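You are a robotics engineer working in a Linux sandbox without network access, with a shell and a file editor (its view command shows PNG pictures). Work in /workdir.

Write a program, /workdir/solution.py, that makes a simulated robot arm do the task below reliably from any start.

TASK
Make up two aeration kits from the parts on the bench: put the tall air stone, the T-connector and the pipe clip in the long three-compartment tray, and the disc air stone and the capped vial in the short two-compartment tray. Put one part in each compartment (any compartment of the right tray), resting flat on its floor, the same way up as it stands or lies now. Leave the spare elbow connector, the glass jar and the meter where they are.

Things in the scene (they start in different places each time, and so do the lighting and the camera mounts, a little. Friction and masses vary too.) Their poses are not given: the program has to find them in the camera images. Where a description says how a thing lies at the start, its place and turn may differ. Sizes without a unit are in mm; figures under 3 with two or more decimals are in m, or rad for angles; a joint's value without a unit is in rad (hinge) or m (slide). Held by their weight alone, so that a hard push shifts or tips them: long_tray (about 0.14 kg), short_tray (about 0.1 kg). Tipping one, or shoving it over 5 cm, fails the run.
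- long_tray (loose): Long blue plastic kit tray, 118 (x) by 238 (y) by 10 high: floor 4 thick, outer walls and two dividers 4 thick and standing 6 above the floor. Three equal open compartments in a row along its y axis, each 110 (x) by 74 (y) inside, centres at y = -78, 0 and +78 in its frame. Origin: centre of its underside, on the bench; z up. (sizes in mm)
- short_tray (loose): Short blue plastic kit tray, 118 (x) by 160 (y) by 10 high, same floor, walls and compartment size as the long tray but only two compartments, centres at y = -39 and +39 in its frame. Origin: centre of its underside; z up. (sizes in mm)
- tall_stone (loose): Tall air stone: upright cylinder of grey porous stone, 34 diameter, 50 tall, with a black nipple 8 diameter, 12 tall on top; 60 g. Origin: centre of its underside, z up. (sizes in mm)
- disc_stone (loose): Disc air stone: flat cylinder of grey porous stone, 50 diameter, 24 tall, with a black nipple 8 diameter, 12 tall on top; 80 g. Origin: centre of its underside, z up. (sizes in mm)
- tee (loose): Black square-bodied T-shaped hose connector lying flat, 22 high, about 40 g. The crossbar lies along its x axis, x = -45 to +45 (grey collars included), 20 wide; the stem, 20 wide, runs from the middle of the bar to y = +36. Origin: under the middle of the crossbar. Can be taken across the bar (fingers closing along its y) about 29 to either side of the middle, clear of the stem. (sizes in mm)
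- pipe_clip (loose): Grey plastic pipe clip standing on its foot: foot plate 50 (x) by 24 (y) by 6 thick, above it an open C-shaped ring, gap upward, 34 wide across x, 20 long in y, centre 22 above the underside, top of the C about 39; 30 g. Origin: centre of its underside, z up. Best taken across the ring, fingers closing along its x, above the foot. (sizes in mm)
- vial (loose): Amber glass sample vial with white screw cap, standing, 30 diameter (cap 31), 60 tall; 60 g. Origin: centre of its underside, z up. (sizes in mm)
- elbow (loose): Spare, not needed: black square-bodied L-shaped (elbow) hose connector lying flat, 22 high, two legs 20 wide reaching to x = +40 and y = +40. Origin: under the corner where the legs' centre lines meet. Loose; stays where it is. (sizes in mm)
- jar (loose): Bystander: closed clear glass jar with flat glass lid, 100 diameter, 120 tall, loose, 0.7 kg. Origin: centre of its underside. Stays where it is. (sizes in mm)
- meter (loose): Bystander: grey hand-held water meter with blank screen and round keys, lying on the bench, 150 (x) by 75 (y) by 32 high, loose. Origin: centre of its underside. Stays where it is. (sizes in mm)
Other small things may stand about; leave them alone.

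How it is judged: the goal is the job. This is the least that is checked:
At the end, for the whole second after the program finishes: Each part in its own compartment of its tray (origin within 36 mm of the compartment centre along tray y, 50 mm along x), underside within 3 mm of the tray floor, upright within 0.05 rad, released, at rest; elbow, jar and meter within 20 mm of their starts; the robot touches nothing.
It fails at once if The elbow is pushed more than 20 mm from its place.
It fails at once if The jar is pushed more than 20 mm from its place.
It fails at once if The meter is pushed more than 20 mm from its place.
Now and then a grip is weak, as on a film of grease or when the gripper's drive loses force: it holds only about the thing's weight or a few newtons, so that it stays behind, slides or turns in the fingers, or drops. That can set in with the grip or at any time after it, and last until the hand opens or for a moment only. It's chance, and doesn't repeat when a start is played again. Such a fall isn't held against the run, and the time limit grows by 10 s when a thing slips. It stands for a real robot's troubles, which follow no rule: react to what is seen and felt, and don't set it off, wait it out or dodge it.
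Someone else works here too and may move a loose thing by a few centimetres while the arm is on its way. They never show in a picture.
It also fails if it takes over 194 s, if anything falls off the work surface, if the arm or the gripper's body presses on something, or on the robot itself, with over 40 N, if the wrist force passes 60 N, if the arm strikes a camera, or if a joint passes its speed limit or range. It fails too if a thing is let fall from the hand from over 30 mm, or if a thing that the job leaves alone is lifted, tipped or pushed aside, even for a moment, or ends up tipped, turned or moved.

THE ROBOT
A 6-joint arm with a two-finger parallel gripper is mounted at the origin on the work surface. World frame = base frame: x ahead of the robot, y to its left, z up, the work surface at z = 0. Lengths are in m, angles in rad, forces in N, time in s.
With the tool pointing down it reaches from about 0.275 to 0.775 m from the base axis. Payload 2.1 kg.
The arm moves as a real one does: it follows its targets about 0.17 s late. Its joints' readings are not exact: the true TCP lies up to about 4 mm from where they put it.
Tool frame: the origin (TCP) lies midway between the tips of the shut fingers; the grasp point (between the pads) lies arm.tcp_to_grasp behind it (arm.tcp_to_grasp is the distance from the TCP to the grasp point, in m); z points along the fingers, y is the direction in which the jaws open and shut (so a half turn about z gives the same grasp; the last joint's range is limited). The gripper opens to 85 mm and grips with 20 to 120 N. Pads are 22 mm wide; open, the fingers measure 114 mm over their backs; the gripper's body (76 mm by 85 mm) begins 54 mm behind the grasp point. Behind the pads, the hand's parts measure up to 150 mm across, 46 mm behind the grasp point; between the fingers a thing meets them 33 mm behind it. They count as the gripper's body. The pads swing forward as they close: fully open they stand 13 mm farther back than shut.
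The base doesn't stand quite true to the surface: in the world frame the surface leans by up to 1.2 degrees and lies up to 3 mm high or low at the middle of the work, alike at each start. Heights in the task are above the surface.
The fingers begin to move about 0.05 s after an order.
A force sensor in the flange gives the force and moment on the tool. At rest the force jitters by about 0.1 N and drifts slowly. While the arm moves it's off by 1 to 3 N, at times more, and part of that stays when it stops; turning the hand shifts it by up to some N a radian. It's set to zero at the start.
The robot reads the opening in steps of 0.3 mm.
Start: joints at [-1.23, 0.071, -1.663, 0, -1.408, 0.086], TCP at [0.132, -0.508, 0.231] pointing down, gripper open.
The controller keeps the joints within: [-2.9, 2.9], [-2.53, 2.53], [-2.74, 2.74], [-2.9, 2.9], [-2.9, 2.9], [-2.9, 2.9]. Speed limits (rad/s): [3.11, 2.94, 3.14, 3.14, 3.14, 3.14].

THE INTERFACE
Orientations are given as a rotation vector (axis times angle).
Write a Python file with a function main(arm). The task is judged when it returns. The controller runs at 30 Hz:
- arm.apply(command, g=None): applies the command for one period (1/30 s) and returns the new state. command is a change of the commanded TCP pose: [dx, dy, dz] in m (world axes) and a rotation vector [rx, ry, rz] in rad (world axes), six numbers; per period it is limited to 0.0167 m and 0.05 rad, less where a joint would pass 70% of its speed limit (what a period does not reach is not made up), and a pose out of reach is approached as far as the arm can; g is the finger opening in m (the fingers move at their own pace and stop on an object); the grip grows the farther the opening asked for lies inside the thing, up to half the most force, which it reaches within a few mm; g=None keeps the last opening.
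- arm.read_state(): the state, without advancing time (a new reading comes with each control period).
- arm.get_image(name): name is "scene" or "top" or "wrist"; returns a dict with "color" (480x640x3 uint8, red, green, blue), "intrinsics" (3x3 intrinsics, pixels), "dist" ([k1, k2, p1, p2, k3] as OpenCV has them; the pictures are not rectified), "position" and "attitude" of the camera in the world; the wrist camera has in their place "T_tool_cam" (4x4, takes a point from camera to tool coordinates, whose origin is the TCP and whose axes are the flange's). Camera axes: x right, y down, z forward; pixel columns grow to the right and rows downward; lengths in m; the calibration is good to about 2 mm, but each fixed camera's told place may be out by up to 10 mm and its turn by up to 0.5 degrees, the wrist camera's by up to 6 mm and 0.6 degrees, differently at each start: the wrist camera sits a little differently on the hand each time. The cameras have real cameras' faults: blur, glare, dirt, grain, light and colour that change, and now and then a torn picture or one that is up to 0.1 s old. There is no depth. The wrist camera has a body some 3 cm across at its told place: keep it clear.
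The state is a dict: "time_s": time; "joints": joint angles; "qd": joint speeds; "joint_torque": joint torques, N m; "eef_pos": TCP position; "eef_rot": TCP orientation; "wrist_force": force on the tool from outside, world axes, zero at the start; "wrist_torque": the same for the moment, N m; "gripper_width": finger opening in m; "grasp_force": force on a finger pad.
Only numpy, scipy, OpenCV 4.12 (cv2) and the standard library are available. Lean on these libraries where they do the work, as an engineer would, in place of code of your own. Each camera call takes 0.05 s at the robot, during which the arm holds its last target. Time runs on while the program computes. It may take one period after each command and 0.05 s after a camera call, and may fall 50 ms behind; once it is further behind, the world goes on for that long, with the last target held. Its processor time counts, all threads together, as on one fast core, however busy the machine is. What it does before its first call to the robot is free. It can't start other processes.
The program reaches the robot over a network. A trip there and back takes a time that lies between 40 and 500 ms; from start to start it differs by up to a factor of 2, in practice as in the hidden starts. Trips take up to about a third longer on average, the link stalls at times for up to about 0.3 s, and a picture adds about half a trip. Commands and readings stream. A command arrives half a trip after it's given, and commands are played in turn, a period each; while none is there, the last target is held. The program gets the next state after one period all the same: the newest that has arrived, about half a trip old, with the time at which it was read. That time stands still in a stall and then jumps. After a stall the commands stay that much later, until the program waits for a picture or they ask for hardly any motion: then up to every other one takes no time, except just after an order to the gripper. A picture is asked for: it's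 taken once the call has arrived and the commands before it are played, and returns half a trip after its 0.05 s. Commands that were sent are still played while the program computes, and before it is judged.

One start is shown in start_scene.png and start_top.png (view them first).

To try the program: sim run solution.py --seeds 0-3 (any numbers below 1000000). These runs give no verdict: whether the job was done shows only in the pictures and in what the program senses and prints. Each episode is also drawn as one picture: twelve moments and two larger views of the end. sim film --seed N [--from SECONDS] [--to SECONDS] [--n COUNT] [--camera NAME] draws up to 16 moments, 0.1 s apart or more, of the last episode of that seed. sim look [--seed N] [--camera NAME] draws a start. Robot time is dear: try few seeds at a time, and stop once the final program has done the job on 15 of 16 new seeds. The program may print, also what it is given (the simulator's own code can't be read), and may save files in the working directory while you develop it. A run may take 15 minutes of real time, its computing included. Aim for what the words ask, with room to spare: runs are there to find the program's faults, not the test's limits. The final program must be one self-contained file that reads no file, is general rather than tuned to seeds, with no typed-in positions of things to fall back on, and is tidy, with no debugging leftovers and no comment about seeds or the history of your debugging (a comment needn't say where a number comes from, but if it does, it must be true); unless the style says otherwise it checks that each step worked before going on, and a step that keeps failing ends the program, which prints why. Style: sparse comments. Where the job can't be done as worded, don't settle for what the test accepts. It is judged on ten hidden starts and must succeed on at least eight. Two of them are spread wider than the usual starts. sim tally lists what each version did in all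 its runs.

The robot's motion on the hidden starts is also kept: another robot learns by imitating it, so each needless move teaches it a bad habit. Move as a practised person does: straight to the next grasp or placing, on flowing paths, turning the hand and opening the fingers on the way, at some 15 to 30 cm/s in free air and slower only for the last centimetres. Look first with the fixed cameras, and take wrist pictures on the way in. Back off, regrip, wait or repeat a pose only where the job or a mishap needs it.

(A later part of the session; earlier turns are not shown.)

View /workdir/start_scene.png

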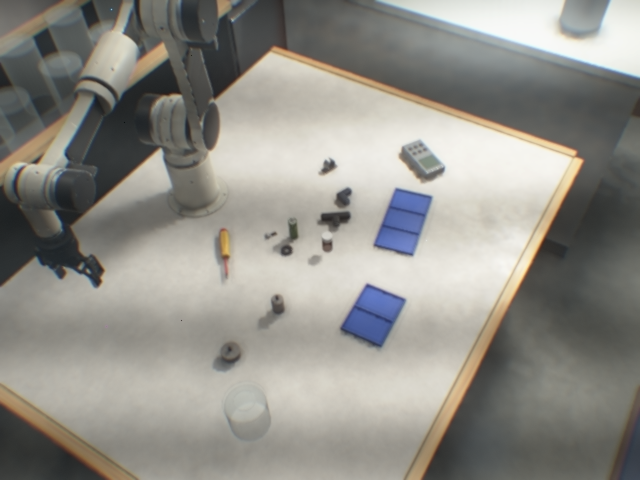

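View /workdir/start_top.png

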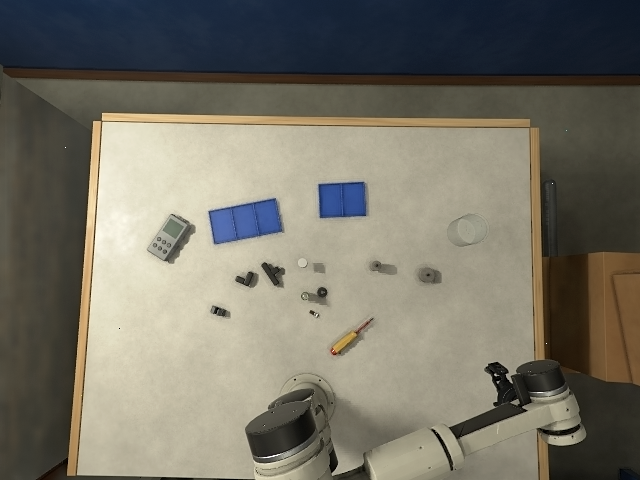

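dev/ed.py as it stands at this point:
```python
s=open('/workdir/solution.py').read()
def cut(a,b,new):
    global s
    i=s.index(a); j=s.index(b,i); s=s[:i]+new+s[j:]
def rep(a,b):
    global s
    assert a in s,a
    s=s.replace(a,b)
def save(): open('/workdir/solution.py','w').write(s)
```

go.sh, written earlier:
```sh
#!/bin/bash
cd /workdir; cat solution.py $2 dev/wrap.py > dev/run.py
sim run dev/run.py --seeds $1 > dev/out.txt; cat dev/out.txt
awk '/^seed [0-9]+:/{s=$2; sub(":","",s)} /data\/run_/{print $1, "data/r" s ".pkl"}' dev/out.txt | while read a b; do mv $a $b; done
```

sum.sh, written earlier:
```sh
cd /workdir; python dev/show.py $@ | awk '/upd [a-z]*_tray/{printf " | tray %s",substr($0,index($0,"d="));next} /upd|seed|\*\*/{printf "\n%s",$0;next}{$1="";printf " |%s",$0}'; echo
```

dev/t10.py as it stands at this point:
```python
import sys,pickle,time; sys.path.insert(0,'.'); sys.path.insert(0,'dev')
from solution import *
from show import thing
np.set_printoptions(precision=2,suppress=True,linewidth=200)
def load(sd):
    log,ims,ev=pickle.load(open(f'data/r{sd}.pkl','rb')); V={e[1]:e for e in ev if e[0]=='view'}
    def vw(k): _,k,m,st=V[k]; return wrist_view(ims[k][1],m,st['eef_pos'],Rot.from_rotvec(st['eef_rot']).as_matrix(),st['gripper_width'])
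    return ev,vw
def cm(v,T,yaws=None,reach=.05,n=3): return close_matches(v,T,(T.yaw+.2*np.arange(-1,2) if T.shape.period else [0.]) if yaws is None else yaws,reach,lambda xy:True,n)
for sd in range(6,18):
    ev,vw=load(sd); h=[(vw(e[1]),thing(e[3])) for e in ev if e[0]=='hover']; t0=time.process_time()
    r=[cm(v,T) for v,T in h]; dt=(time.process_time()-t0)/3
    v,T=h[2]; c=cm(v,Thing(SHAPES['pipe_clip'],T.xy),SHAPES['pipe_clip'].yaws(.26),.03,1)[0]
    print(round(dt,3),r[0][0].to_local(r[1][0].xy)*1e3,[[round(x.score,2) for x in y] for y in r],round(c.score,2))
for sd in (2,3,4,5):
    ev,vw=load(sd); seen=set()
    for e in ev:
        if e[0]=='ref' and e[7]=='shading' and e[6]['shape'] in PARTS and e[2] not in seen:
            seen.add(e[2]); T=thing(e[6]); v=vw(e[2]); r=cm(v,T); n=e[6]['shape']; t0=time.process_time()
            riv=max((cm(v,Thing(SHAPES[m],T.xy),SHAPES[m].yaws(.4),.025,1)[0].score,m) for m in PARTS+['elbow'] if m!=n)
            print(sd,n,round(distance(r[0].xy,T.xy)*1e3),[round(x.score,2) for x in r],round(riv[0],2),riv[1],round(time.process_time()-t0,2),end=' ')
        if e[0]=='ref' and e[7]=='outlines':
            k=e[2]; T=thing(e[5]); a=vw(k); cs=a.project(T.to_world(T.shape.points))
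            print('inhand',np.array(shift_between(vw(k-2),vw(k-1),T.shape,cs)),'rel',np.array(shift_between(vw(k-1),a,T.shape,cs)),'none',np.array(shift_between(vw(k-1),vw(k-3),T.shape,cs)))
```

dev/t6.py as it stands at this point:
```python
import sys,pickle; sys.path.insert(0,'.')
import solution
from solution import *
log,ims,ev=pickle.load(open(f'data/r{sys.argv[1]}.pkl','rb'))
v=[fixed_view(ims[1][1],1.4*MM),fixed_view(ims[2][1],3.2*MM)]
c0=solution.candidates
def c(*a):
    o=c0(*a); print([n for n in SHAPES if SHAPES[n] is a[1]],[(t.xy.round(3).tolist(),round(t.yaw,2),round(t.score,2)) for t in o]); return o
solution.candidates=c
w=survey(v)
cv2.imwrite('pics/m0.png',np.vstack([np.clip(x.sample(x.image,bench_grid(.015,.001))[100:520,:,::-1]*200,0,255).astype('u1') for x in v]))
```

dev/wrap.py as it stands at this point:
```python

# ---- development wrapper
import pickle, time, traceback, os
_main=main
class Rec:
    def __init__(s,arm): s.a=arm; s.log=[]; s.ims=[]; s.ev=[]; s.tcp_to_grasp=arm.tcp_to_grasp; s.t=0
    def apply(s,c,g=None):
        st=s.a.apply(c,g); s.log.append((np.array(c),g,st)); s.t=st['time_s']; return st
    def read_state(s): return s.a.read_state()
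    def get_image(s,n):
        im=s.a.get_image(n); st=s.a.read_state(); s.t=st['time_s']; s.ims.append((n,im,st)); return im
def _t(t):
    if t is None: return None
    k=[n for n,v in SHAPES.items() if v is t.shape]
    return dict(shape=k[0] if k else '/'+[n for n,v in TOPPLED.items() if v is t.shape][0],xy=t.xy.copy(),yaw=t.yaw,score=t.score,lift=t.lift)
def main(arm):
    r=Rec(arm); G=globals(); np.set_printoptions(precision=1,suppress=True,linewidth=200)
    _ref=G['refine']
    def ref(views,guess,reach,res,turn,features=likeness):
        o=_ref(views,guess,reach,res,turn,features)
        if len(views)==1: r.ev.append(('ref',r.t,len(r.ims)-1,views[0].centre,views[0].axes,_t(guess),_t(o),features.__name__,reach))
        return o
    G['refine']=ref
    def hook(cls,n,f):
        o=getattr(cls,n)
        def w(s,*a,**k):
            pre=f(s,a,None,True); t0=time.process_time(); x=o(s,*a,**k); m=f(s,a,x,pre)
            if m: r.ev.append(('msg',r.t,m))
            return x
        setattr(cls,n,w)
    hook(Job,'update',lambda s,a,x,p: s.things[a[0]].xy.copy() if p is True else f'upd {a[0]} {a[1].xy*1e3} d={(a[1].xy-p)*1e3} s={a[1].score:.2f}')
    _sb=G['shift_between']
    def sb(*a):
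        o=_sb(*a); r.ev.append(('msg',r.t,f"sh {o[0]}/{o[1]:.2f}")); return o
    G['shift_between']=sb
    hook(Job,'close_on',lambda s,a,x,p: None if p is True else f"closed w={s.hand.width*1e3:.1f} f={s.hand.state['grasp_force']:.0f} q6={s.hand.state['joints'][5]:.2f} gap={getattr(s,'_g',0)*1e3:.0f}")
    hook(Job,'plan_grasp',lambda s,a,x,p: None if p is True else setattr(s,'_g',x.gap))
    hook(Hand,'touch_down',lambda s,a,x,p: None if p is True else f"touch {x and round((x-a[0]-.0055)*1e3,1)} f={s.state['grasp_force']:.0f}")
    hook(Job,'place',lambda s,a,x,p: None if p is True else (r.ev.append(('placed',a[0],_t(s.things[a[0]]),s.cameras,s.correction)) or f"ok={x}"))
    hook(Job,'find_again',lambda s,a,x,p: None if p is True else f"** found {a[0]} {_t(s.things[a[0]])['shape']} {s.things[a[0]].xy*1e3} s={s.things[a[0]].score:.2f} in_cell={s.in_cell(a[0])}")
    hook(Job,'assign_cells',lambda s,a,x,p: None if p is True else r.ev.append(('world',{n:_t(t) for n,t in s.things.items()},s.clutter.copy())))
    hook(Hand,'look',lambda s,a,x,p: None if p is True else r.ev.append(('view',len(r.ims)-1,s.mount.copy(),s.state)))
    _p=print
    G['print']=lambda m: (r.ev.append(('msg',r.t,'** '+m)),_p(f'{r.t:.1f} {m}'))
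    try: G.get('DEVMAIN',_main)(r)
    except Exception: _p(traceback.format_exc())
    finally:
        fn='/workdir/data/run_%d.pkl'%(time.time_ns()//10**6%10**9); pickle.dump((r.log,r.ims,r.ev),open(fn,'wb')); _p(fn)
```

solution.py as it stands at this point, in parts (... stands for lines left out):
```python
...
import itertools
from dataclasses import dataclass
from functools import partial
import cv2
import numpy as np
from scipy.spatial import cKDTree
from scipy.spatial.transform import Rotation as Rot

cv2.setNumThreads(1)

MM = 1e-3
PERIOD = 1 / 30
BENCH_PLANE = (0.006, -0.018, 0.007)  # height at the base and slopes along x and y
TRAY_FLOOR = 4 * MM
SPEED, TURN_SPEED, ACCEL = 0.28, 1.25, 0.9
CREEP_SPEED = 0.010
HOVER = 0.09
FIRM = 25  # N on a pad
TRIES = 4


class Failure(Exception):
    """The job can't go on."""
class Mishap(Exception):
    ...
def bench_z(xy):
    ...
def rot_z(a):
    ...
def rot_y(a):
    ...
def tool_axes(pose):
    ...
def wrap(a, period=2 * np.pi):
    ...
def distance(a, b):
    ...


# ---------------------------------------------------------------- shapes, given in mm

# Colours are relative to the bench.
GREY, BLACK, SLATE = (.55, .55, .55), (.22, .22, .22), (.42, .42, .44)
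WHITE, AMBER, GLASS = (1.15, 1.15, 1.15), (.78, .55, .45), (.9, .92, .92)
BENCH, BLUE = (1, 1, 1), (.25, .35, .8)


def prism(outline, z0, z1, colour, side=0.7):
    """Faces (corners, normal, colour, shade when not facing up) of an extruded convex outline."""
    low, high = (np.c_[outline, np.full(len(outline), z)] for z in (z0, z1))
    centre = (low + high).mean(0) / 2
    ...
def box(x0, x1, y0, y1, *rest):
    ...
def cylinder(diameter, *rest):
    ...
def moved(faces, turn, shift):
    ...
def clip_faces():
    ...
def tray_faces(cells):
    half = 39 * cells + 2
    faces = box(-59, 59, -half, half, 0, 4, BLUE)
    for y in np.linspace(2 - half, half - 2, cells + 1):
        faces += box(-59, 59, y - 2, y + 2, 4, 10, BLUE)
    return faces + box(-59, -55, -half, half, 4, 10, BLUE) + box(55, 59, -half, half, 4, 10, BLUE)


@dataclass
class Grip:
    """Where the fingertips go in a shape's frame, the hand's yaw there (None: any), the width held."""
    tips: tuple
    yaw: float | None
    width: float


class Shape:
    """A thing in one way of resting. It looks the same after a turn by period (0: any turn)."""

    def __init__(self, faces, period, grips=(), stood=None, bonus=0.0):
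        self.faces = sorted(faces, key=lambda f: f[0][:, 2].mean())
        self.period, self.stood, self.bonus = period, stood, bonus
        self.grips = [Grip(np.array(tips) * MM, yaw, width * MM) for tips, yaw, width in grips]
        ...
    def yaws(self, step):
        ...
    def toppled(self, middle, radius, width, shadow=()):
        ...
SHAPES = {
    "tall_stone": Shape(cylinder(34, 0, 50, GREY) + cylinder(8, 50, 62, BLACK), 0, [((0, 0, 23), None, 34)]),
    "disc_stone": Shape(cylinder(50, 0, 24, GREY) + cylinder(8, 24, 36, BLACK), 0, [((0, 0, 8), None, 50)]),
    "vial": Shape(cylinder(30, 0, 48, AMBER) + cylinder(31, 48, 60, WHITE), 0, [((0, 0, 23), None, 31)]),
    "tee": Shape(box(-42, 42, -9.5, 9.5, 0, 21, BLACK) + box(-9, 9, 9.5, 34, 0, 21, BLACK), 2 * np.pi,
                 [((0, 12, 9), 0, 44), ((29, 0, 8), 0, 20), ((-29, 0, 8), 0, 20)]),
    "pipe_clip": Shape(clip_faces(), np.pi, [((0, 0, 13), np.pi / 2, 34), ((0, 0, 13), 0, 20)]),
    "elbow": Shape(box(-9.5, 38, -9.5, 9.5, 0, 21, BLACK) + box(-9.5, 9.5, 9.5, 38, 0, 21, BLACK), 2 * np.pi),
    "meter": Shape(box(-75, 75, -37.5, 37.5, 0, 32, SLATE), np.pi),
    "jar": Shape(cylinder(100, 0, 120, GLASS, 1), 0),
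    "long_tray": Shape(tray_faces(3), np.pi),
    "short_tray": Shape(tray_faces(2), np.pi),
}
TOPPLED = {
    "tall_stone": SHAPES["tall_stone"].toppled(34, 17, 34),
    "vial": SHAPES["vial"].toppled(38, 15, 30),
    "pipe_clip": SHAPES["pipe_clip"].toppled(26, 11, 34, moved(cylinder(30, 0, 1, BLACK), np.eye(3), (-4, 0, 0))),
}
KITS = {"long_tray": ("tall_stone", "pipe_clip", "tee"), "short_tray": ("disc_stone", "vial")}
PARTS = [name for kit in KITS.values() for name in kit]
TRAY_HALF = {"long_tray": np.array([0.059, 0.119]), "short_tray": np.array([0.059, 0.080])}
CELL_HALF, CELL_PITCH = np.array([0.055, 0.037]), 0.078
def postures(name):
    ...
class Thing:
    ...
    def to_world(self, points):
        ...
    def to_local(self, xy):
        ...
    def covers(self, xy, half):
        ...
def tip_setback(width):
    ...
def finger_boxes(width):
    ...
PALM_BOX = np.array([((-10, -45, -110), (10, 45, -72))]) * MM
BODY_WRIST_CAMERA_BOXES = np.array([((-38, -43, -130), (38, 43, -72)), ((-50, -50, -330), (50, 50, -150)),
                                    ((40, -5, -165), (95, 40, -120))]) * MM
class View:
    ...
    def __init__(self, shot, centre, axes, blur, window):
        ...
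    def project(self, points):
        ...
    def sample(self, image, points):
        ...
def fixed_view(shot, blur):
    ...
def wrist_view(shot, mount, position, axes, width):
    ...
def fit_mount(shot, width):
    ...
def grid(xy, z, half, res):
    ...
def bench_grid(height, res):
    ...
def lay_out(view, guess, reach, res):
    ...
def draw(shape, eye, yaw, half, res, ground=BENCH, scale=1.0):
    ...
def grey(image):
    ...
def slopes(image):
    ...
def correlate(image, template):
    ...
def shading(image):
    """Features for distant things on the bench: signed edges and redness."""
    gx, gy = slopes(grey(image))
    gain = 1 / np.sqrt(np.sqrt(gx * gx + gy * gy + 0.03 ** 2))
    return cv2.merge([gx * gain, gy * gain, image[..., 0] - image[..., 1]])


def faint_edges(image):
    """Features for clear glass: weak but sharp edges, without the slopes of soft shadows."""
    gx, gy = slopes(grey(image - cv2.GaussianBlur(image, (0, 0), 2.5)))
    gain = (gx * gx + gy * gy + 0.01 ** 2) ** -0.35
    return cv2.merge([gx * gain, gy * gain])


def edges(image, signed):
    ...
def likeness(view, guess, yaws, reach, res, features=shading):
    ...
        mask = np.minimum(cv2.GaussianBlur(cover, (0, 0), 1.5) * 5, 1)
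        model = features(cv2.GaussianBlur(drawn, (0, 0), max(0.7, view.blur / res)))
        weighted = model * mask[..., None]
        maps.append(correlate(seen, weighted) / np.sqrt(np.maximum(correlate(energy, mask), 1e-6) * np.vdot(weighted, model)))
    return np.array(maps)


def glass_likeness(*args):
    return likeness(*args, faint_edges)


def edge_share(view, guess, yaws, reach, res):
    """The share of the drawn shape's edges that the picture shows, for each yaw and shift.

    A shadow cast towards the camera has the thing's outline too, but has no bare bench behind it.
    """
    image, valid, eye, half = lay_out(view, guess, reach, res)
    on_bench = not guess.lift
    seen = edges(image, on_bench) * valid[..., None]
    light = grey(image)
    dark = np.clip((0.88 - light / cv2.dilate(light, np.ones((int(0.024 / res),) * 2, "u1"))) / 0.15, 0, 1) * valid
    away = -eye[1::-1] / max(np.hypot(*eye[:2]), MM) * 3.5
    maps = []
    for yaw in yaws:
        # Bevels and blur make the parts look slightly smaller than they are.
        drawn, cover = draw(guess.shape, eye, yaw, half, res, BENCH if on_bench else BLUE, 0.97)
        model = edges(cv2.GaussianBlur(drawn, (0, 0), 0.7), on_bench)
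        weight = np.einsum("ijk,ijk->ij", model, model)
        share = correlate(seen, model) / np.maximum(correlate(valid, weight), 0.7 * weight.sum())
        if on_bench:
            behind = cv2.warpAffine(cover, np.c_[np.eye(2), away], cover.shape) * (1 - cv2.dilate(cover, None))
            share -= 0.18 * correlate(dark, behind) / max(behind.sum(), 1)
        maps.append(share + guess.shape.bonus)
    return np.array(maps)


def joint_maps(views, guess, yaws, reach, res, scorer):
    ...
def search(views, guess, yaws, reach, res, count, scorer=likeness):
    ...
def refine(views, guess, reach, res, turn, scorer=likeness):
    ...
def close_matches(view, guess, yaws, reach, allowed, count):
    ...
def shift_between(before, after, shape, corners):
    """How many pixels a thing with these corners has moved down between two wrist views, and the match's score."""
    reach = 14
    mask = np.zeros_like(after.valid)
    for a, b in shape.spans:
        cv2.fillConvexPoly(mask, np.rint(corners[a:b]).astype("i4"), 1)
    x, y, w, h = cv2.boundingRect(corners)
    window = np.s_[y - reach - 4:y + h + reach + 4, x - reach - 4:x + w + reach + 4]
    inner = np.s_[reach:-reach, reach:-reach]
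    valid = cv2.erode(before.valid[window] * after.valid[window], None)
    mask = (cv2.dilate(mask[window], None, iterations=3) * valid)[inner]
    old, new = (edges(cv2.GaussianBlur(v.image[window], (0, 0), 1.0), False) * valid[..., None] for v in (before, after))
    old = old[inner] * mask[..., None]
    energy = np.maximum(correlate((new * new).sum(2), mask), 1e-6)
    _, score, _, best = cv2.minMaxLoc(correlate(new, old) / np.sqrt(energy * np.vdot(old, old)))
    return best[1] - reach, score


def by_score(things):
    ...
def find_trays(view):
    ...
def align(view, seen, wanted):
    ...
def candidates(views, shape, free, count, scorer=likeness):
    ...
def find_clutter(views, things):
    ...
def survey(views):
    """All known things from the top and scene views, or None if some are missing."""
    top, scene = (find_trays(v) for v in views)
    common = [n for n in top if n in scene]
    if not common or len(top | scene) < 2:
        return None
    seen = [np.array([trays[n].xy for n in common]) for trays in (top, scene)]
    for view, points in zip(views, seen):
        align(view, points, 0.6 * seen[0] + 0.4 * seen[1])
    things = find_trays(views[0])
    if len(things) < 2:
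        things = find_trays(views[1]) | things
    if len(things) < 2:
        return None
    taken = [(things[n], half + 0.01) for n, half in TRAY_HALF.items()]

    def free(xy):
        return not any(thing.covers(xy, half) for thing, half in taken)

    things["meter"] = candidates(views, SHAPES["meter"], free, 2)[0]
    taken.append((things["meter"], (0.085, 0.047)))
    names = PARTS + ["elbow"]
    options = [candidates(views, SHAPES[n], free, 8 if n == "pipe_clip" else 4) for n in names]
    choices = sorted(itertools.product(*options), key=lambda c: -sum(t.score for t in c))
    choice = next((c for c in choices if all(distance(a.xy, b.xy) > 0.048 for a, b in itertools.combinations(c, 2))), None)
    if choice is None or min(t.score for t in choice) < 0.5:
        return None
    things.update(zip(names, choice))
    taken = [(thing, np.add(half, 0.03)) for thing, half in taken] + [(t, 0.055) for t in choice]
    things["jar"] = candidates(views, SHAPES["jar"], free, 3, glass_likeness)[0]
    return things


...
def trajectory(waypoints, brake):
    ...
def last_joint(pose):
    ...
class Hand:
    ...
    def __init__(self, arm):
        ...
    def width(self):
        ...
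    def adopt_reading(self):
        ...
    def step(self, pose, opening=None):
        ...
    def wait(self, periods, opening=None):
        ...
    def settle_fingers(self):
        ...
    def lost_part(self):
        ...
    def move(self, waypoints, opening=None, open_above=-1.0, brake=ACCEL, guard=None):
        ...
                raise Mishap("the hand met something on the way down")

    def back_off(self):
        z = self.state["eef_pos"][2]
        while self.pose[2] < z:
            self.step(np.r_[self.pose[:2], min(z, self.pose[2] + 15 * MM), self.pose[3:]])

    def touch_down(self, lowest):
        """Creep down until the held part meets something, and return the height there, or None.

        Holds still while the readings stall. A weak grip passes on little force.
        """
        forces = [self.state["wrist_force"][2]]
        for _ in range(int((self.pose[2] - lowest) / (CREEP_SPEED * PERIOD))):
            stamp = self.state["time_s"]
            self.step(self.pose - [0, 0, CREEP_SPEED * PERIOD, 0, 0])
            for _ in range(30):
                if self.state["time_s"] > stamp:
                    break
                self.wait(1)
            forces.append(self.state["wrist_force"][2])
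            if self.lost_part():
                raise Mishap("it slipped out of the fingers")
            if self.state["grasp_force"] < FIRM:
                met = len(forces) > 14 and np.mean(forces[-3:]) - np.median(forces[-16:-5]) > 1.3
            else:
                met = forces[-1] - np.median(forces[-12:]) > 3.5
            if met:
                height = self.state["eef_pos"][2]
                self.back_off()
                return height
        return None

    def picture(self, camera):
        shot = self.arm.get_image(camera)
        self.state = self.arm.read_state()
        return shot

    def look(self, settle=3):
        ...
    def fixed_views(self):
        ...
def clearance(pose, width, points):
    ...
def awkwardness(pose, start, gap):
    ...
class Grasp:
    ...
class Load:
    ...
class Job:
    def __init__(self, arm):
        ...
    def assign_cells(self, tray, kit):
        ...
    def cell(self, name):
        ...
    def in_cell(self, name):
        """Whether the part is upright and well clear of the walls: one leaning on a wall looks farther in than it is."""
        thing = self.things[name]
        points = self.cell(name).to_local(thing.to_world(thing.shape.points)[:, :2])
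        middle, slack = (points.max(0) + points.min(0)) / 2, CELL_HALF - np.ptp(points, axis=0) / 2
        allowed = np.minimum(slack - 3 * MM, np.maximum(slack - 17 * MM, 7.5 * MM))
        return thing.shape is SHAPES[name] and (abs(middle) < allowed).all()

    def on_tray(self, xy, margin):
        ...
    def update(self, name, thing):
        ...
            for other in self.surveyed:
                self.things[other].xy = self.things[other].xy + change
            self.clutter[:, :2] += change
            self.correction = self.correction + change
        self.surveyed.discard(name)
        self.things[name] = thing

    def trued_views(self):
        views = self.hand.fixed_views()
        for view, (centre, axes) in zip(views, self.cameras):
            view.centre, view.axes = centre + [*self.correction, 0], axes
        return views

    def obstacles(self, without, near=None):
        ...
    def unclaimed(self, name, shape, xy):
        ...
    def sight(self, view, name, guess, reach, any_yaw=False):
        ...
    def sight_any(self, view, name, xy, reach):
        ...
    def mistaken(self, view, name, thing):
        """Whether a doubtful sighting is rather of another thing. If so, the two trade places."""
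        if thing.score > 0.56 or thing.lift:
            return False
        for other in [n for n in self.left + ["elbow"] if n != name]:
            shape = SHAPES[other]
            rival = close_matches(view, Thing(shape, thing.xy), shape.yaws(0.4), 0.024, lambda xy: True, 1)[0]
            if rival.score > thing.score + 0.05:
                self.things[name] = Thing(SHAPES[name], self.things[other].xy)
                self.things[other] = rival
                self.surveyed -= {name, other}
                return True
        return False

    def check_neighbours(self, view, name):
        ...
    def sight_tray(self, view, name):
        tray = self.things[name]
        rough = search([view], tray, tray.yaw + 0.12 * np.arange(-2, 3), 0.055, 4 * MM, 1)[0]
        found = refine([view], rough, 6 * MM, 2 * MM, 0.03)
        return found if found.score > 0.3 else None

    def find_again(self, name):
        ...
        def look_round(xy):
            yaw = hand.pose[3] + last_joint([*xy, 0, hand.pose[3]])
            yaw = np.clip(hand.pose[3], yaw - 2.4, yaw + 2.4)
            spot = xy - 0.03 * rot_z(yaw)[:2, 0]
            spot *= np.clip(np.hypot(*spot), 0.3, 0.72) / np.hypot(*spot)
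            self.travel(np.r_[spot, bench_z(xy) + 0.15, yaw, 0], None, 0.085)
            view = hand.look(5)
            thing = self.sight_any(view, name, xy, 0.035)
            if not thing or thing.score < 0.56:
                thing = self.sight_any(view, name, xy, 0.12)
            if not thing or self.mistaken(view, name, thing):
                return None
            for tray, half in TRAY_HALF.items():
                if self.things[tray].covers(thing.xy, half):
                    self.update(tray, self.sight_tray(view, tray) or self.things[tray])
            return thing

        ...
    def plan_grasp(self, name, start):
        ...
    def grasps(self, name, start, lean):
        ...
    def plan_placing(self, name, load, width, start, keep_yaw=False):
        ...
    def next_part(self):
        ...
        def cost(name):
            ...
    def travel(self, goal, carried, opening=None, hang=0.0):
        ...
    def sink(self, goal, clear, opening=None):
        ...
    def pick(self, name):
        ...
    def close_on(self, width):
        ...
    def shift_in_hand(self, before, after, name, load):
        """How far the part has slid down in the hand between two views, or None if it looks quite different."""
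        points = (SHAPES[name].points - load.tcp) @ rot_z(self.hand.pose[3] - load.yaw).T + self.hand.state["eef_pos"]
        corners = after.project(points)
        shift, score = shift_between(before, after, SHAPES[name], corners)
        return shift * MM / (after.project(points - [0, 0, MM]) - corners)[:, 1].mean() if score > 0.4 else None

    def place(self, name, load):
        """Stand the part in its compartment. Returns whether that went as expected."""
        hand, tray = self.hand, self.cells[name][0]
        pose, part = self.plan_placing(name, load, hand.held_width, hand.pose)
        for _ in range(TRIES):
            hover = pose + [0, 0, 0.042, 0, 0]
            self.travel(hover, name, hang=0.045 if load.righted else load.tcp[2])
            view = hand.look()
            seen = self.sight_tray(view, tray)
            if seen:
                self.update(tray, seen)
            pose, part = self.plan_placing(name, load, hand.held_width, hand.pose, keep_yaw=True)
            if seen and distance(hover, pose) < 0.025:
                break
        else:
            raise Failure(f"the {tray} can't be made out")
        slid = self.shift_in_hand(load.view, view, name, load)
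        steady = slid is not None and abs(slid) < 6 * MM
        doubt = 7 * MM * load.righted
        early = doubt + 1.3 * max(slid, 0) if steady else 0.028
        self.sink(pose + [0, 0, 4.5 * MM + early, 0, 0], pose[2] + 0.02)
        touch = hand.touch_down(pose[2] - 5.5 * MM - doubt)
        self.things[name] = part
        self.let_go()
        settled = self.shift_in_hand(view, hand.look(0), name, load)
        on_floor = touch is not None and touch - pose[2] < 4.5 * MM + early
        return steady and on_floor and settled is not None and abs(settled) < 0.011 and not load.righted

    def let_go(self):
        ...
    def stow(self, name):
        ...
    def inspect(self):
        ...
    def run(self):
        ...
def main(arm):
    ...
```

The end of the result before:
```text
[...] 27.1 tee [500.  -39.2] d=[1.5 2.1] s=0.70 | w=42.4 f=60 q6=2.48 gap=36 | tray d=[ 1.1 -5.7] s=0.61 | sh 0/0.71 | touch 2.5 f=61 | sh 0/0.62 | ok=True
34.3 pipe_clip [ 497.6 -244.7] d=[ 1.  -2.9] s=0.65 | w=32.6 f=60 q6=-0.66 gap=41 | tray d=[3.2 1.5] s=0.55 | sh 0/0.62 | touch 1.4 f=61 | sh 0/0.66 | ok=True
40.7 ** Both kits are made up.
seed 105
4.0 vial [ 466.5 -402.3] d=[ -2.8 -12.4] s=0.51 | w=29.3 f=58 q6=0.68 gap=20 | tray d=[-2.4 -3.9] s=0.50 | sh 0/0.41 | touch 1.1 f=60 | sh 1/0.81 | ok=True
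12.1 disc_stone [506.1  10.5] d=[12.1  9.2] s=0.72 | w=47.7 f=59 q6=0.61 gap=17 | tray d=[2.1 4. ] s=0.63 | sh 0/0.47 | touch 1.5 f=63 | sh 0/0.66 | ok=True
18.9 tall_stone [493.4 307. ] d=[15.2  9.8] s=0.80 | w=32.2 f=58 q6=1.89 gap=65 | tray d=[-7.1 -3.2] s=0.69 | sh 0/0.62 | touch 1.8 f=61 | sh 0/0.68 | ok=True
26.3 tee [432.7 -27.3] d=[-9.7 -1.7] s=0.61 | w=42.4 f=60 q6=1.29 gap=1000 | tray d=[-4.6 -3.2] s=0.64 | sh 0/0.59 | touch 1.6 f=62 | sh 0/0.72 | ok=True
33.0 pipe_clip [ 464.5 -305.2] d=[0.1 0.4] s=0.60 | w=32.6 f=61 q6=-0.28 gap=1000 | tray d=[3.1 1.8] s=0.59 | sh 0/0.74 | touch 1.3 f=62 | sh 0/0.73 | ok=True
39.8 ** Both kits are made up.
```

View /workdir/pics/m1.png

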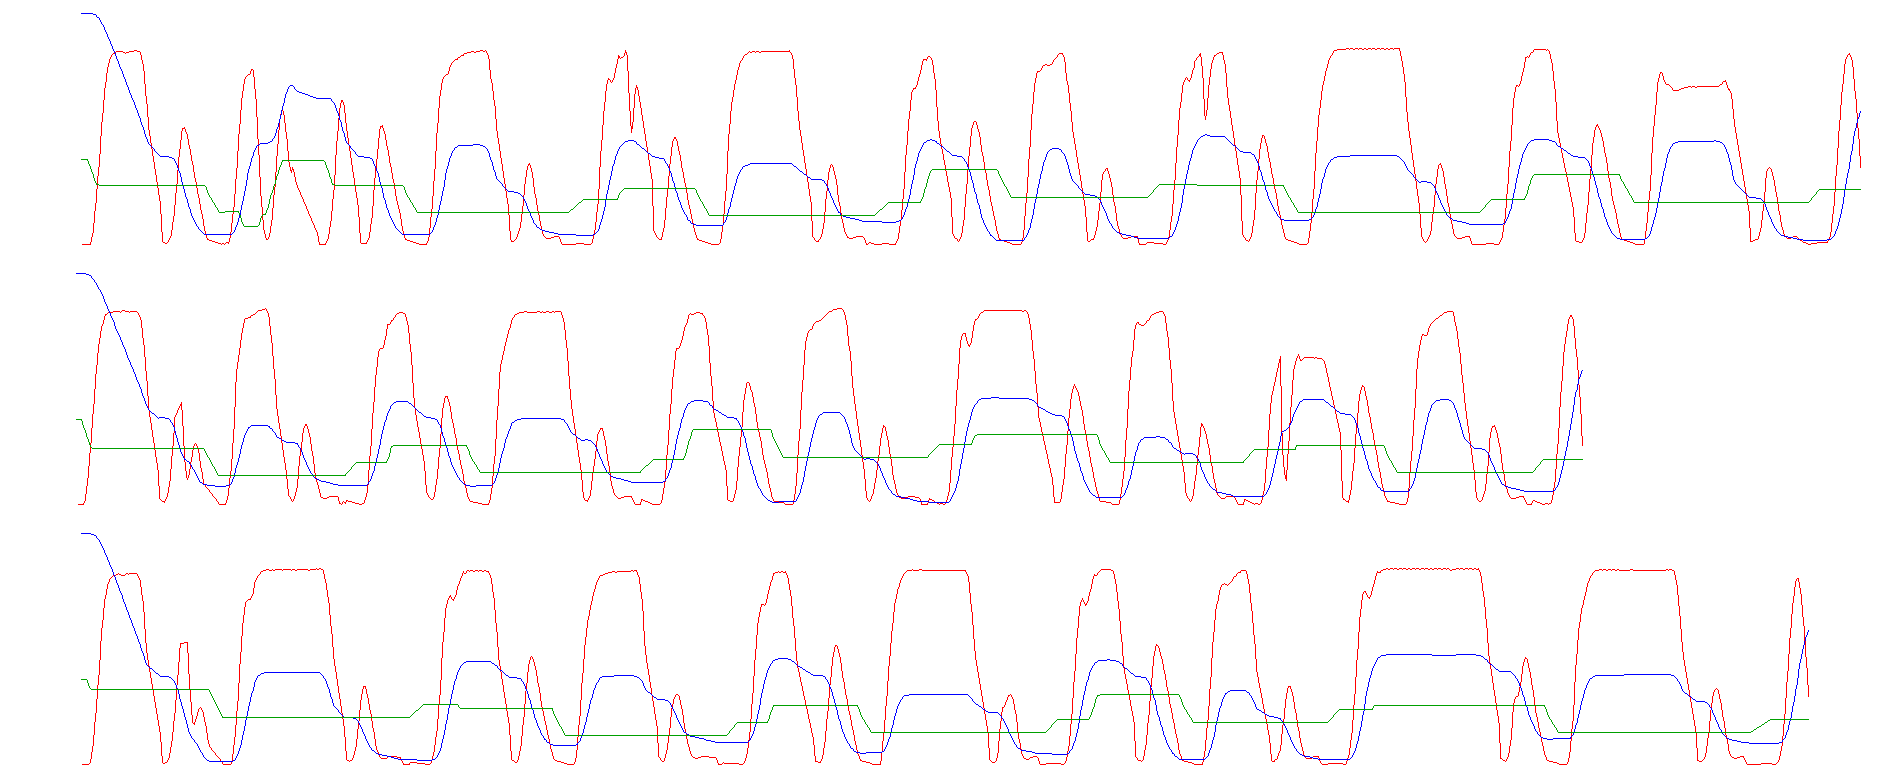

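```bash
cd /workdir; python - <<'E'
import sys; sys.path.insert(0,'dev'); sys.path.insert(0,'.')
src=open('dev/t10.py').read(); exec(src[:src.index('for sd in range(6')])
ev,vw=load(105); o=[]
for e in ev:
    if e[0]=='ref' and e[2]==3: print(e[6])
E0=[e for e in ev if e[0]=='ref' and e[2]==3][0]; b=thing(E0[6])
for k in (3,3,4,5):
    v=vw(k); im=cv2.resize(np.clip(v.image[190:370,200:380,::-1]*220,0,255).astype('u1'),None,fx=2.7,fy=2.7,interpolation=cv2.INTER_CUBIC); uv=v.project(b.to_world(b.shape.points))
    if len(o) in (1,2):
      for (i,j),nn in zip(b.shape.spans,b.shape.normals):
        if abs(nn[2])>.6: cv2.polylines(im,[(((uv[i:j]-[200,190])*2.7+1)*16).astype('i4')],True,(0,0,255),1,cv2.LINE_AA,4)
    o.append(im)
cv2.imwrite('pics/m0.png',np.hstack(o))
log=pickle.load(open('data/r105.pkl','rb'))[0]; F=np.array([np.linalg.norm(l[2]['wrist_force']) for l in log]); print([(round(log[i][2]['time_s'],1),F[i].round()) for i in np.argsort(-F)[:8]])
E
```

View /workdir/pics/m0.png

```text
{'shape': 'vial', 'xy': array([ 0.47, -0.4 ]), 'yaw': 0.0, 'score': 0.5087162852287292, 'lift': 0.0}
{'shape': 'tall_stone', 'xy': array([ 0.47, -0.4 ]), 'yaw': 0.0, 'score': 0.5085474848747253, 'lift': 0.0}
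{'shape': 'pipe_clip', 'xy': array([ 0.46, -0.39]), 'yaw': 1.977434943366391, 'score': 0.35222485661506653, 'lift': 0.0}
{'shape': 'tee', 'xy': array([ 0.44, -0.4 ]), 'yaw': 0.44088435093528877, 'score': 0.16198258101940155, 'lift': 0.0}
{'shape': 'disc_stone', 'xy': array([ 0.47, -0.39]), 'yaw': 0.0, 'score': 0.29068267345428467, 'lift': 0.0}
{'shape': 'elbow', 'xy': array([ 0.47, -0.38]), 'yaw': 3.001592653589793, 'score': 0.18080532550811768, 'lift': 0.0}
{'shape': 'pipe_clip', 'xy': array([ 0.46, -0.31]), 'yaw': 1.3582336346793804, 'score': 0.7655805349349976, 'lift': 0.0}
[(24.1, np.float64(25.0)), (37.9, np.float64(23.0)), (30.9, np.float64(23.0)), (24.1, np.float64(23.0)), (30.9, np.float64(23.0)), (37.8, np.float64(21.0)), (37.9, np.float64(21.0)), (24.1, np.float64(19.0))]
```

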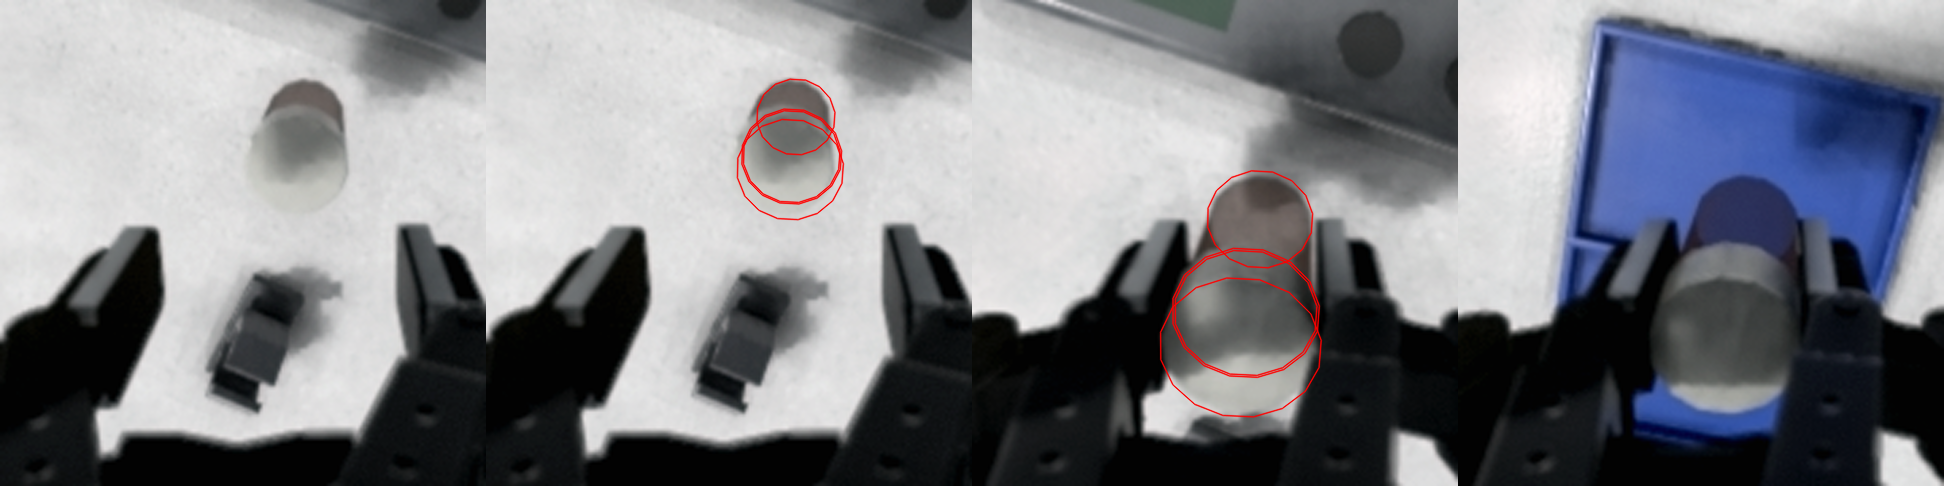

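```bash
cd /workdir; python - <<'E'
import sys; sys.path.insert(0,'dev')
from ed import *
rep("rival.score > thing.score + 0.05","rival.score > thing.score + 0.12")
cut("    def touch_down","    def picture",'''    def touch_down(self, lowest):
        """Creep down until the held part meets something, and return the height there, or None.

        The target never leads the reading by much, which limits the force however late the readings are.
        """
        forces = []
        for _ in range(240):
            height = self.state["eef_pos"][2]
            forces.append(self.state["wrist_force"][2])
            if self.lost_part():
                raise Mishap("it slipped out of the fingers")
            if self.state["grasp_force"] < 2 * FIRM:  # a weak grip gives way at a small force
                met = len(forces) > 16 and np.mean(forces[-3:]) - np.median(forces[-14:-4]) > 1.3
            else:
                met = forces[-1] - np.median(forces[-12:]) > 3.5
            if met:
                self.back_off()
                return height
            if self.pose[2] <= lowest:
                break
            drop = np.clip(self.pose[2] - height + CREEP_LEAD, 0, CREEP_SPEED * PERIOD)
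            self.step(self.pose - [0, 0, drop, 0, 0])
        return None

''')
rep("CREEP_SPEED = 0.010\n","CREEP_SPEED, CREEP_LEAD = 0.012, 2.6 * MM\n")
rep("if score > 0.4 else None","if score > 0.37 else None")
rep("pose + [0, 0, 4.5 * MM + early, 0, 0]","pose + [0, 0, 4 * MM + early, 0, 0]")
rep("BENCH_PLANE = (0.006, -0.018, 0.007)  # height at the base and slopes along x and y","BENCH_PLANE = (0.006, -0.018, 0.007)  # height at the base, slopes along x and y; measured by touch")
save()
E
dev/go.sh 106-108 | grep -vE "data/run|drawn|printed"; bash dev/sum.sh 106 107 108 | sed 's/closed //; s/upd //'; sed -n '1,/^class Hand/p' solution.py | awk 'length>120{print NR": "length}'; awk 'length>120{print NR": "length}' solution.py
```

```text
seed 106: ran (43.98 s, 1.63 s of it while the program computed)
  peaks (forces smoothed over 0.04 s; joint_speed as a share of its limit): {'wrist_N': 18.37, 'joint_speed': 0.49}
    42.6 Both kits are made up.
seed 107: ran (39.7 s, 1.48 s of it while the program computed)
  peaks (forces smoothed over 0.04 s; joint_speed as a share of its limit): {'wrist_N': 15.61, 'joint_speed': 0.42}
    38.3 Both kits are made up.
seed 108: ran (38.37 s, 1.44 s of it while the program computed)
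  peaks (forces smoothed over 0.04 s; joint_speed as a share of its limit): {'wrist_N': 17.4, 'joint_speed': 0.49}; upsets: ['tall_stone was moved 27 mm at 9.6 s']
    37.0 Both kits are made up.
3 run

seed 106
3.8 disc_stone [ 357.9 -273.5] d=[2.5 0.7] s=0.81 | w=47.7 f=60 q6=0.77 gap=15 | tray d=[-2.6 -2.1] s=0.40 | sh 0/0.71 | touch 1.6 f=63 | sh 0/0.79 | ok=True
10.6 vial [ 476.  -130.3] d=[1.3 2. ] s=0.71 | w=29.6 f=58 q6=1.26 gap=41 | tray d=[1.4 1.8] s=0.67 | sh 0/0.80 | touch 1.1 f=60 | sh 0/0.83 | ok=True
16.9 pipe_clip [527.6  -1.1] d=[ 1.  -0.2] s=0.69 | w=32.6 f=59 q6=2.41 gap=50 | tray d=[-3.4 -1.7] s=0.53 | sh 0/0.44 | touch 1.2 f=61 | sh 0/0.73 | ok=True
23.1 tall_stone [474.6 201. ] d=[3.1 0.6] s=0.83 | w=32.2 f=58 q6=2.05 gap=44 | tray d=[  3.8 -10.4] s=0.60 | sh 0/0.84 | touch 1.2 f=61 | sh 0/0.78 | ok=True
29.4 tee [407.4 121.3] d=[3.1 1.1] s=0.66 | w=42.4 f=59 q6=1.57 gap=63 | tray d=[-0.  11.6] s=0.50 | sh 0/0.48 | touch 2.0 f=62 | sh 0/0.65 | ok=True
36.9 tall_stone [628.4 233.8] d=[2.2 1.7] s=0.69 | w=32.2 f=59 q6=0.43 gap=15 | tray d=[1.6 4.3] s=0.58 | sh 0/0.74 | touch 1.2 f=61 | sh 0/0.66 | ok=True
42.6 ** Both kits are made up.
seed 107
3.8 tall_stone [ 477.3 -385.6] d=[-4.8  6. ] s=0.86 | w=32.2 f=59 q6=0.71 gap=59 | tray d=[ 2.6 -1.1] s=0.44 | sh 0/0.73 | touch 1.4 f=60 | sh 0/0.67 | ok=True
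10.0 tee [ 471.5 -244.5] d=[-4.  3.] s=0.61 | w=42.4 f=60 q6=1.62 gap=59 | tray d=[3.3 6.2] s=0.59 | sh 0/0.51 | touch 2.3 f=62 | sh -1/0.80 | ok=True
17.5 disc_stone [548.1  90.9] d=[3.9 0.8] s=0.86 | w=47.7 f=60 q6=0.11 gap=84 | tray d=[-0.3 -1.3] s=0.50 | sh 0/0.64 | touch 1.6 f=63 | sh 1/0.66 | ok=True
24.1 vial [458.5 358.6] d=[1.6 0.8] s=0.51 | w=29.3 f=58 q6=1.69 gap=40 | tray d=[2.8 2.5] s=0.65 | sh 0/0.73 | touch 1.3 f=60 | sh 0/0.74 | ok=True
31.5 pipe_clip [428.2 -60.4] d=[-3.8 -1.2] s=0.66 | w=32.6 f=58 q6=1.83 gap=30 | tray d=[-2.1 -3. ] s=0.55 | sh 0/0.54 | touch 1.3 f=61 | sh 0/0.74 | ok=True
38.3 ** Both kits are made up.
seed 108
3.7 pipe_clip [ 398.2 -198.7] d=[3.9 1.9] s=0.50 | w=32.6 f=58 q6=-0.80 gap=19 | tray d=[-0.9 -0.1] s=0.69 | sh 0/0.71 | touch 1.4 f=61 | sh 0/0.76 | ok=True
10.4 disc_stone [548.6  83.9] d=[ 3.2 -1. ] s=0.56 | w=47.7 f=60 q6=0.30 gap=44 | tray d=[-3.3 -1.7] s=0.46 | sh 0/0.52 | touch 1.8 f=63 | sh 0/0.76 | ok=True
16.8 tall_stone [455.9 106.2] d=[-2.6 -0.9] s=0.77 | w=32.2 f=58 q6=1.53 gap=87 | tray d=[-0.3  0.6] s=0.69 | sh 0/0.61 | touch 1.4 f=61 | sh 0/0.73 | ok=True
23.0 tee [456.7 -40.8] d=[0.4 2.4] s=0.67 | w=42.4 f=59 q6=1.59 gap=22 | tray d=[-0.1 -2.6] s=0.58 | sh 0/0.53 | touch 2.1 f=62 | sh 0/0.79 | ok=True
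31.0 vial [483.4 261.2] d=[ 1.3 -1.4] s=0.63 | w=29.3 f=59 q6=0.64 gap=109 | tray d=[2.6 2.5] s=0.64 | sh 0/0.72 | touch 1.2 f=60 | sh 0/0.79 | ok=True
37.0 ** Both kits are made up.
368: 126
450: 121
550: 123
368: 126
450: 121
550: 123
783: 121
```

```bash
cd /workdir; cat > dev/t12.py <<'E'
import sys; sys.path.insert(0,'dev'); sys.path.insert(0,'.')
src=open('dev/t10.py').read(); exec(src[:src.index('for sd in range(6')])
import solution as S
from multiprocessing import Pool
def blue(image):
    b=np.clip(image[...,2]-image[...,0],0,None)/(image[...,2]+.1); gx,gy=slopes(b); g=1/np.sqrt(np.sqrt(gx*gx+gy*gy+.03**2)); return cv2.merge([gx*g,gy*g])
def both(image): return np.dstack([blue(image),.6*shading(image)[...,:2]])
M={'old':likeness,'blue':lambda *a:likeness(*a,blue),'both':lambda *a:likeness(*a,both)}
def run(sd):
    ev,vw=load(sd); R={m:{} for m in M}; o=[]
    for e in ev:
        if e[0]=='ref' and 'tray' in e[6]['shape']:
            T=thing(e[6]); v=vw(e[2])
            for m,f in M.items():
                r=refine([v],T,.012,2*MM,.03,f); R[m].setdefault(e[6]['shape'],[]).append(np.r_[r.xy*1e3,r.yaw*100,r.score])
                if sd==106 and m!='both':
                    im=np.clip(v.image[...,::-1]*220,0,255).astype('u1').copy(); uv=v.project(r.to_world(r.shape.points))
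                    for (i,j),nn in zip(r.shape.spans,r.shape.normals):
                        if nn[2]>.6: cv2.polylines(im,[(uv[i:j]*16).astype('i4')],True,(0,0,255),1,cv2.LINE_AA,4)
                    o.append(im[80:380,100:500])
    if o: cv2.imwrite('pics/m0.png',np.vstack([np.hstack(o[0:10:2]),np.hstack(o[1:10:2])]))
    return {m:[(np.hypot(*np.ptp(np.array(x),axis=0)[:2]),np.ptp(np.array(x)[:,2]),np.array(x)[:,3].min()) for x in R[m].values()] for m in M}
O=Pool(4).map(run,range(100,109))
for m in M:
    a=np.array([x for o in O for x in o[m]]); print(m,np.sort(a[:,0]).round(),a[:,1].max().round(1),a[:,2].min().round(2))
E
OMP_NUM_THREADS=1 python dev/t12.py
```

View /workdir/pics/m0.png

```text
old [ 2.  3.  3.  3.  3.  3.  4.  4.  5.  5.  6.  7.  7.  8.  8.  9.  9. 19.] 3.7 0.4
blue [ 1.  1.  2.  2.  2.  2.  3.  3.  4.  4.  6.  6.  7.  8.  8. 10. 11. 11.] 2.1 0.41
both [ 1.  2.  2.  2.  2.  3.  3.  3.  5.  5.  6.  7.  7.  7.  8.  9. 10. 10.] 3.6 0.4
```

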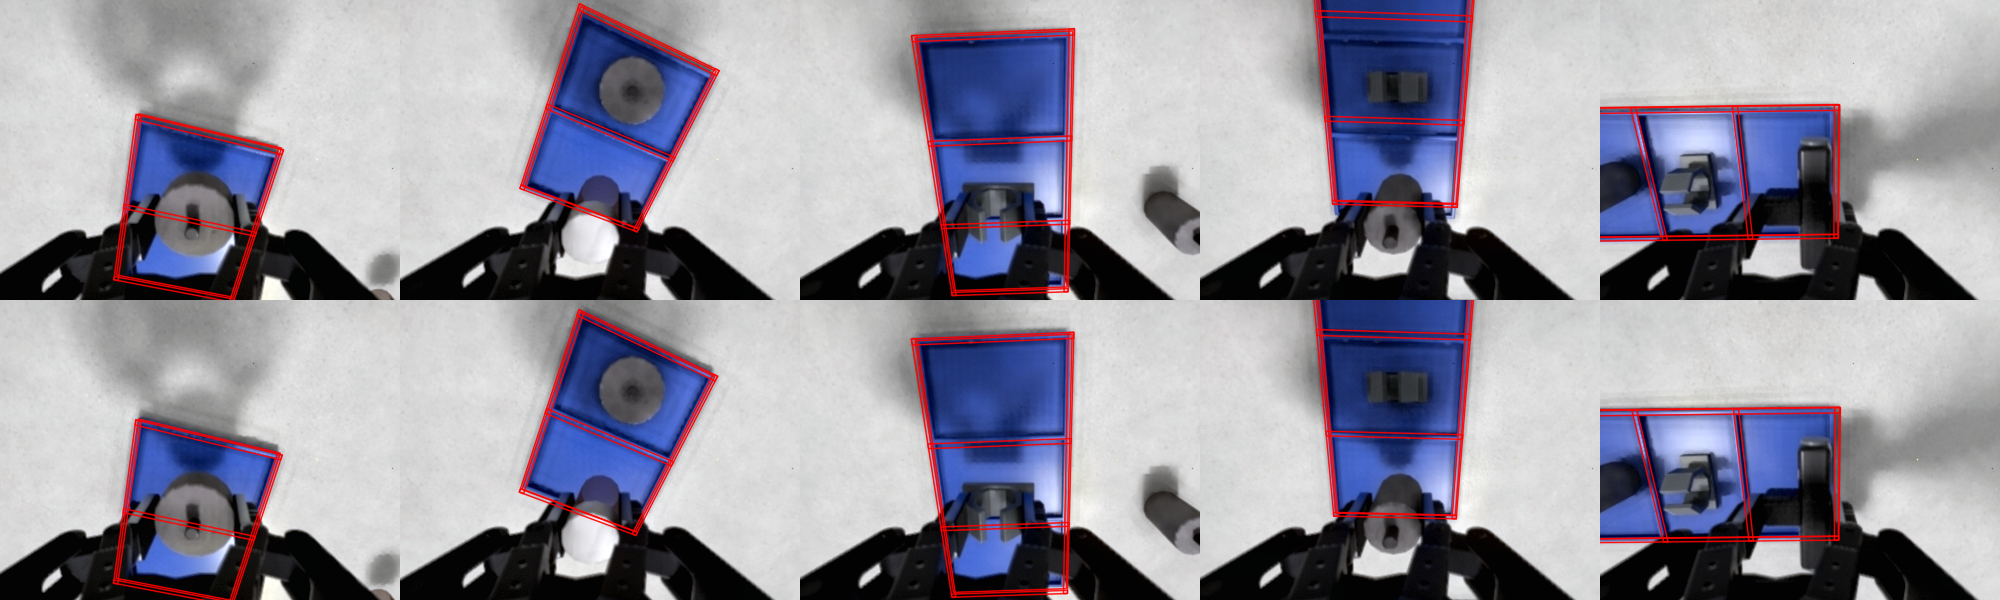

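```bash
cd /workdir; python - <<'E'
import sys; sys.path.insert(0,'dev')
from ed import *
rep("BENCH, BLUE = (1, 1, 1), (.25, .35, .8)","BENCH, BLUE, LIGHT_BLUE = (1, 1, 1), (.25, .35, .8), (.3, .42, .95)")
rep('''y + 2, 4, 10, BLUE)
    return faces + box(-59, -55, -half, half, 4, 10, BLUE) + box(55, 59, -half, half, 4, 10, BLUE)''','''y + 2, 4, 10, LIGHT_BLUE, 0.5)
    for x in (-57, 57):
        faces += box(x - 2, x + 2, -half, half, 4, 10, LIGHT_BLUE, 0.5)
    return faces''')
rep('''def faint_edges(''','''def blue_edges(image):
    """Features for a tray: edges in blueness, which shadows lack, and in brightness."""
    gx, gy = slopes(np.maximum(image[..., 2] - image[..., 0], 0) / (image[..., 2] + 0.1))
    gain = 1 / np.sqrt(np.sqrt(gx * gx + gy * gy + 0.03 ** 2))
    return np.dstack([gx * gain, gy * gain, 0.6 * shading(image)[..., :2]])


def faint_edges(''')
cut("def glass_likeness","def edge_share",'''glass_likeness = partial(likeness, features=faint_edges)
tray_likeness = partial(likeness, features=blue_edges)


''')
rep("0.055, 4 * MM, 1)[0]","0.055, 4 * MM, 1, tray_likeness)[0]"); rep("6 * MM, 2 * MM, 0.03)","6 * MM, 2 * MM, 0.03, tray_likeness)")
rep("found.score > 0.3 else","found.score > 0.25 else")
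rep('''    def trued_views(''','''    def update_tray(self, name, tray):
        """Take a wrist sighting of a tray. The parts stowed in it go with it."""
        before = self.things[name]
        for part in set(KITS[name]) - set(self.left):
            thing = self.things[part]
            thing.xy = tray.to_world(np.r_[before.to_local(thing.xy), 0])[:2]
            thing.yaw += tray.yaw - before.yaw
        self.update(name, tray)

    def trued_views(''')
rep("                self.update(tray, seen)","                self.update_tray(tray, seen)")
rep('''                if self.things[tray].covers(thing.xy, half):
                    self.update(tray, self.sight_tray(view, tray) or self.things[tray])
''','''                if self.things[tray].covers(thing.xy, half) and (seen := self.sight_tray(view, tray)):
                    self.update_tray(tray, seen)
''')
rep('''    old, new = (edges(cv2.GaussianBlur(v.image[window], (0, 0), 1.0), False) * valid[..., None] for v in (before, after))
''','''    old, new = (edges(cv2.GaussianBlur(v.image[window], (0, 0), 1.0), False) * valid[..., None]
                for v in (before, after))
''')
rep('''    choice = next((c for c in choices if all(distance(a.xy, b.xy) > 0.048 for a, b in itertools.combinations(c, 2))), None)
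''','''    apart = (c for c in choices if all(distance(a.xy, b.xy) > 0.048 for a, b in itertools.combinations(c, 2)))
    choice = next(apart, None)
''')
rep('''        """Whether the part is upright and well clear of the walls: one leaning on a wall looks farther in than it is."""''','''        """Whether the part is upright and well clear of the walls, for one leaning on a wall looks to be inside."""''')
rep('''    """A thing in one way''','''    """A thing in one way''')
save()
s=open('dev/wrap.py').read().replace("features.__name__","getattr(features,'__name__','tray')"); open('dev/wrap.py','w').write(s)
E
cat > dev/t12.py <<'E'
import sys; sys.path.insert(0,'dev'); sys.path.insert(0,'.')
src=open('dev/t10.py').read(); exec(src[:src.index('for sd in range(6')])
from multiprocessing import Pool
def run(sd):
    ev,vw=load(sd); R={}; rng=np.random.default_rng(sd); j=Job.__new__(Job); bad=[]
    for e in ev:
        if e[0]=='ref' and 'tray' in e[6]['shape']:
            T=thing(e[6]); v=vw(e[2]); n=e[6]['shape']; j.things={n:T}; t0=time.process_time(); r=j.sight_tray(v,n); dt=time.process_time()-t0; R.setdefault(n,[]).append(np.r_[r.xy*1e3,r.yaw*100,r.score])
            for k in range(3):
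                j.things={n:Thing(T.shape,T.xy+rng.uniform(-.035,.035,2),T.yaw+rng.uniform(-.2,.2))}; q=j.sight_tray(v,n); bad.append(distance(q.xy,r.xy)*1e3)
    return [(np.hypot(*np.ptp(np.array(x),axis=0)[:2]),np.ptp(np.array(x)[:,2]),np.array(x)[:,3].min()) for x in R.values()],bad,dt
O=Pool(4).map(run,[*range(100,109),2,3,4,5,18,19,20,21,22,23])
a=np.array([x for o in O for x in o[0]]); print(np.sort(a[:,0]).round(),a[:,1].max().round(1),a[:,2].min().round(2),np.sort(sum((o[1] for o in O),[]))[-10:],O[0][2])
E
OMP_NUM_THREADS=1 python dev/t12.py; awk 'length>120{print NR": "$0}' solution.py
```

```text
[ 0.  0.  0.  0.  1.  2.  2.  2.  2.  2.  2.  2.  3.  3.  3.  4.  4.  4.  5.  5.  5.  6.  6.  6.  6.  7.  7.  7.  7.  8.  8.  9.  9. 17.] 3.6 0.39 [ 1.19  1.22  1.3   1.35  1.4   1.43  1.79  2.06  2.15 11.75] 0.07720141000000003
377:         maps.append(correlate(seen, weighted) / np.sqrt(np.maximum(correlate(energy, mask), 1e-6) * np.vdot(weighted, model)))
```

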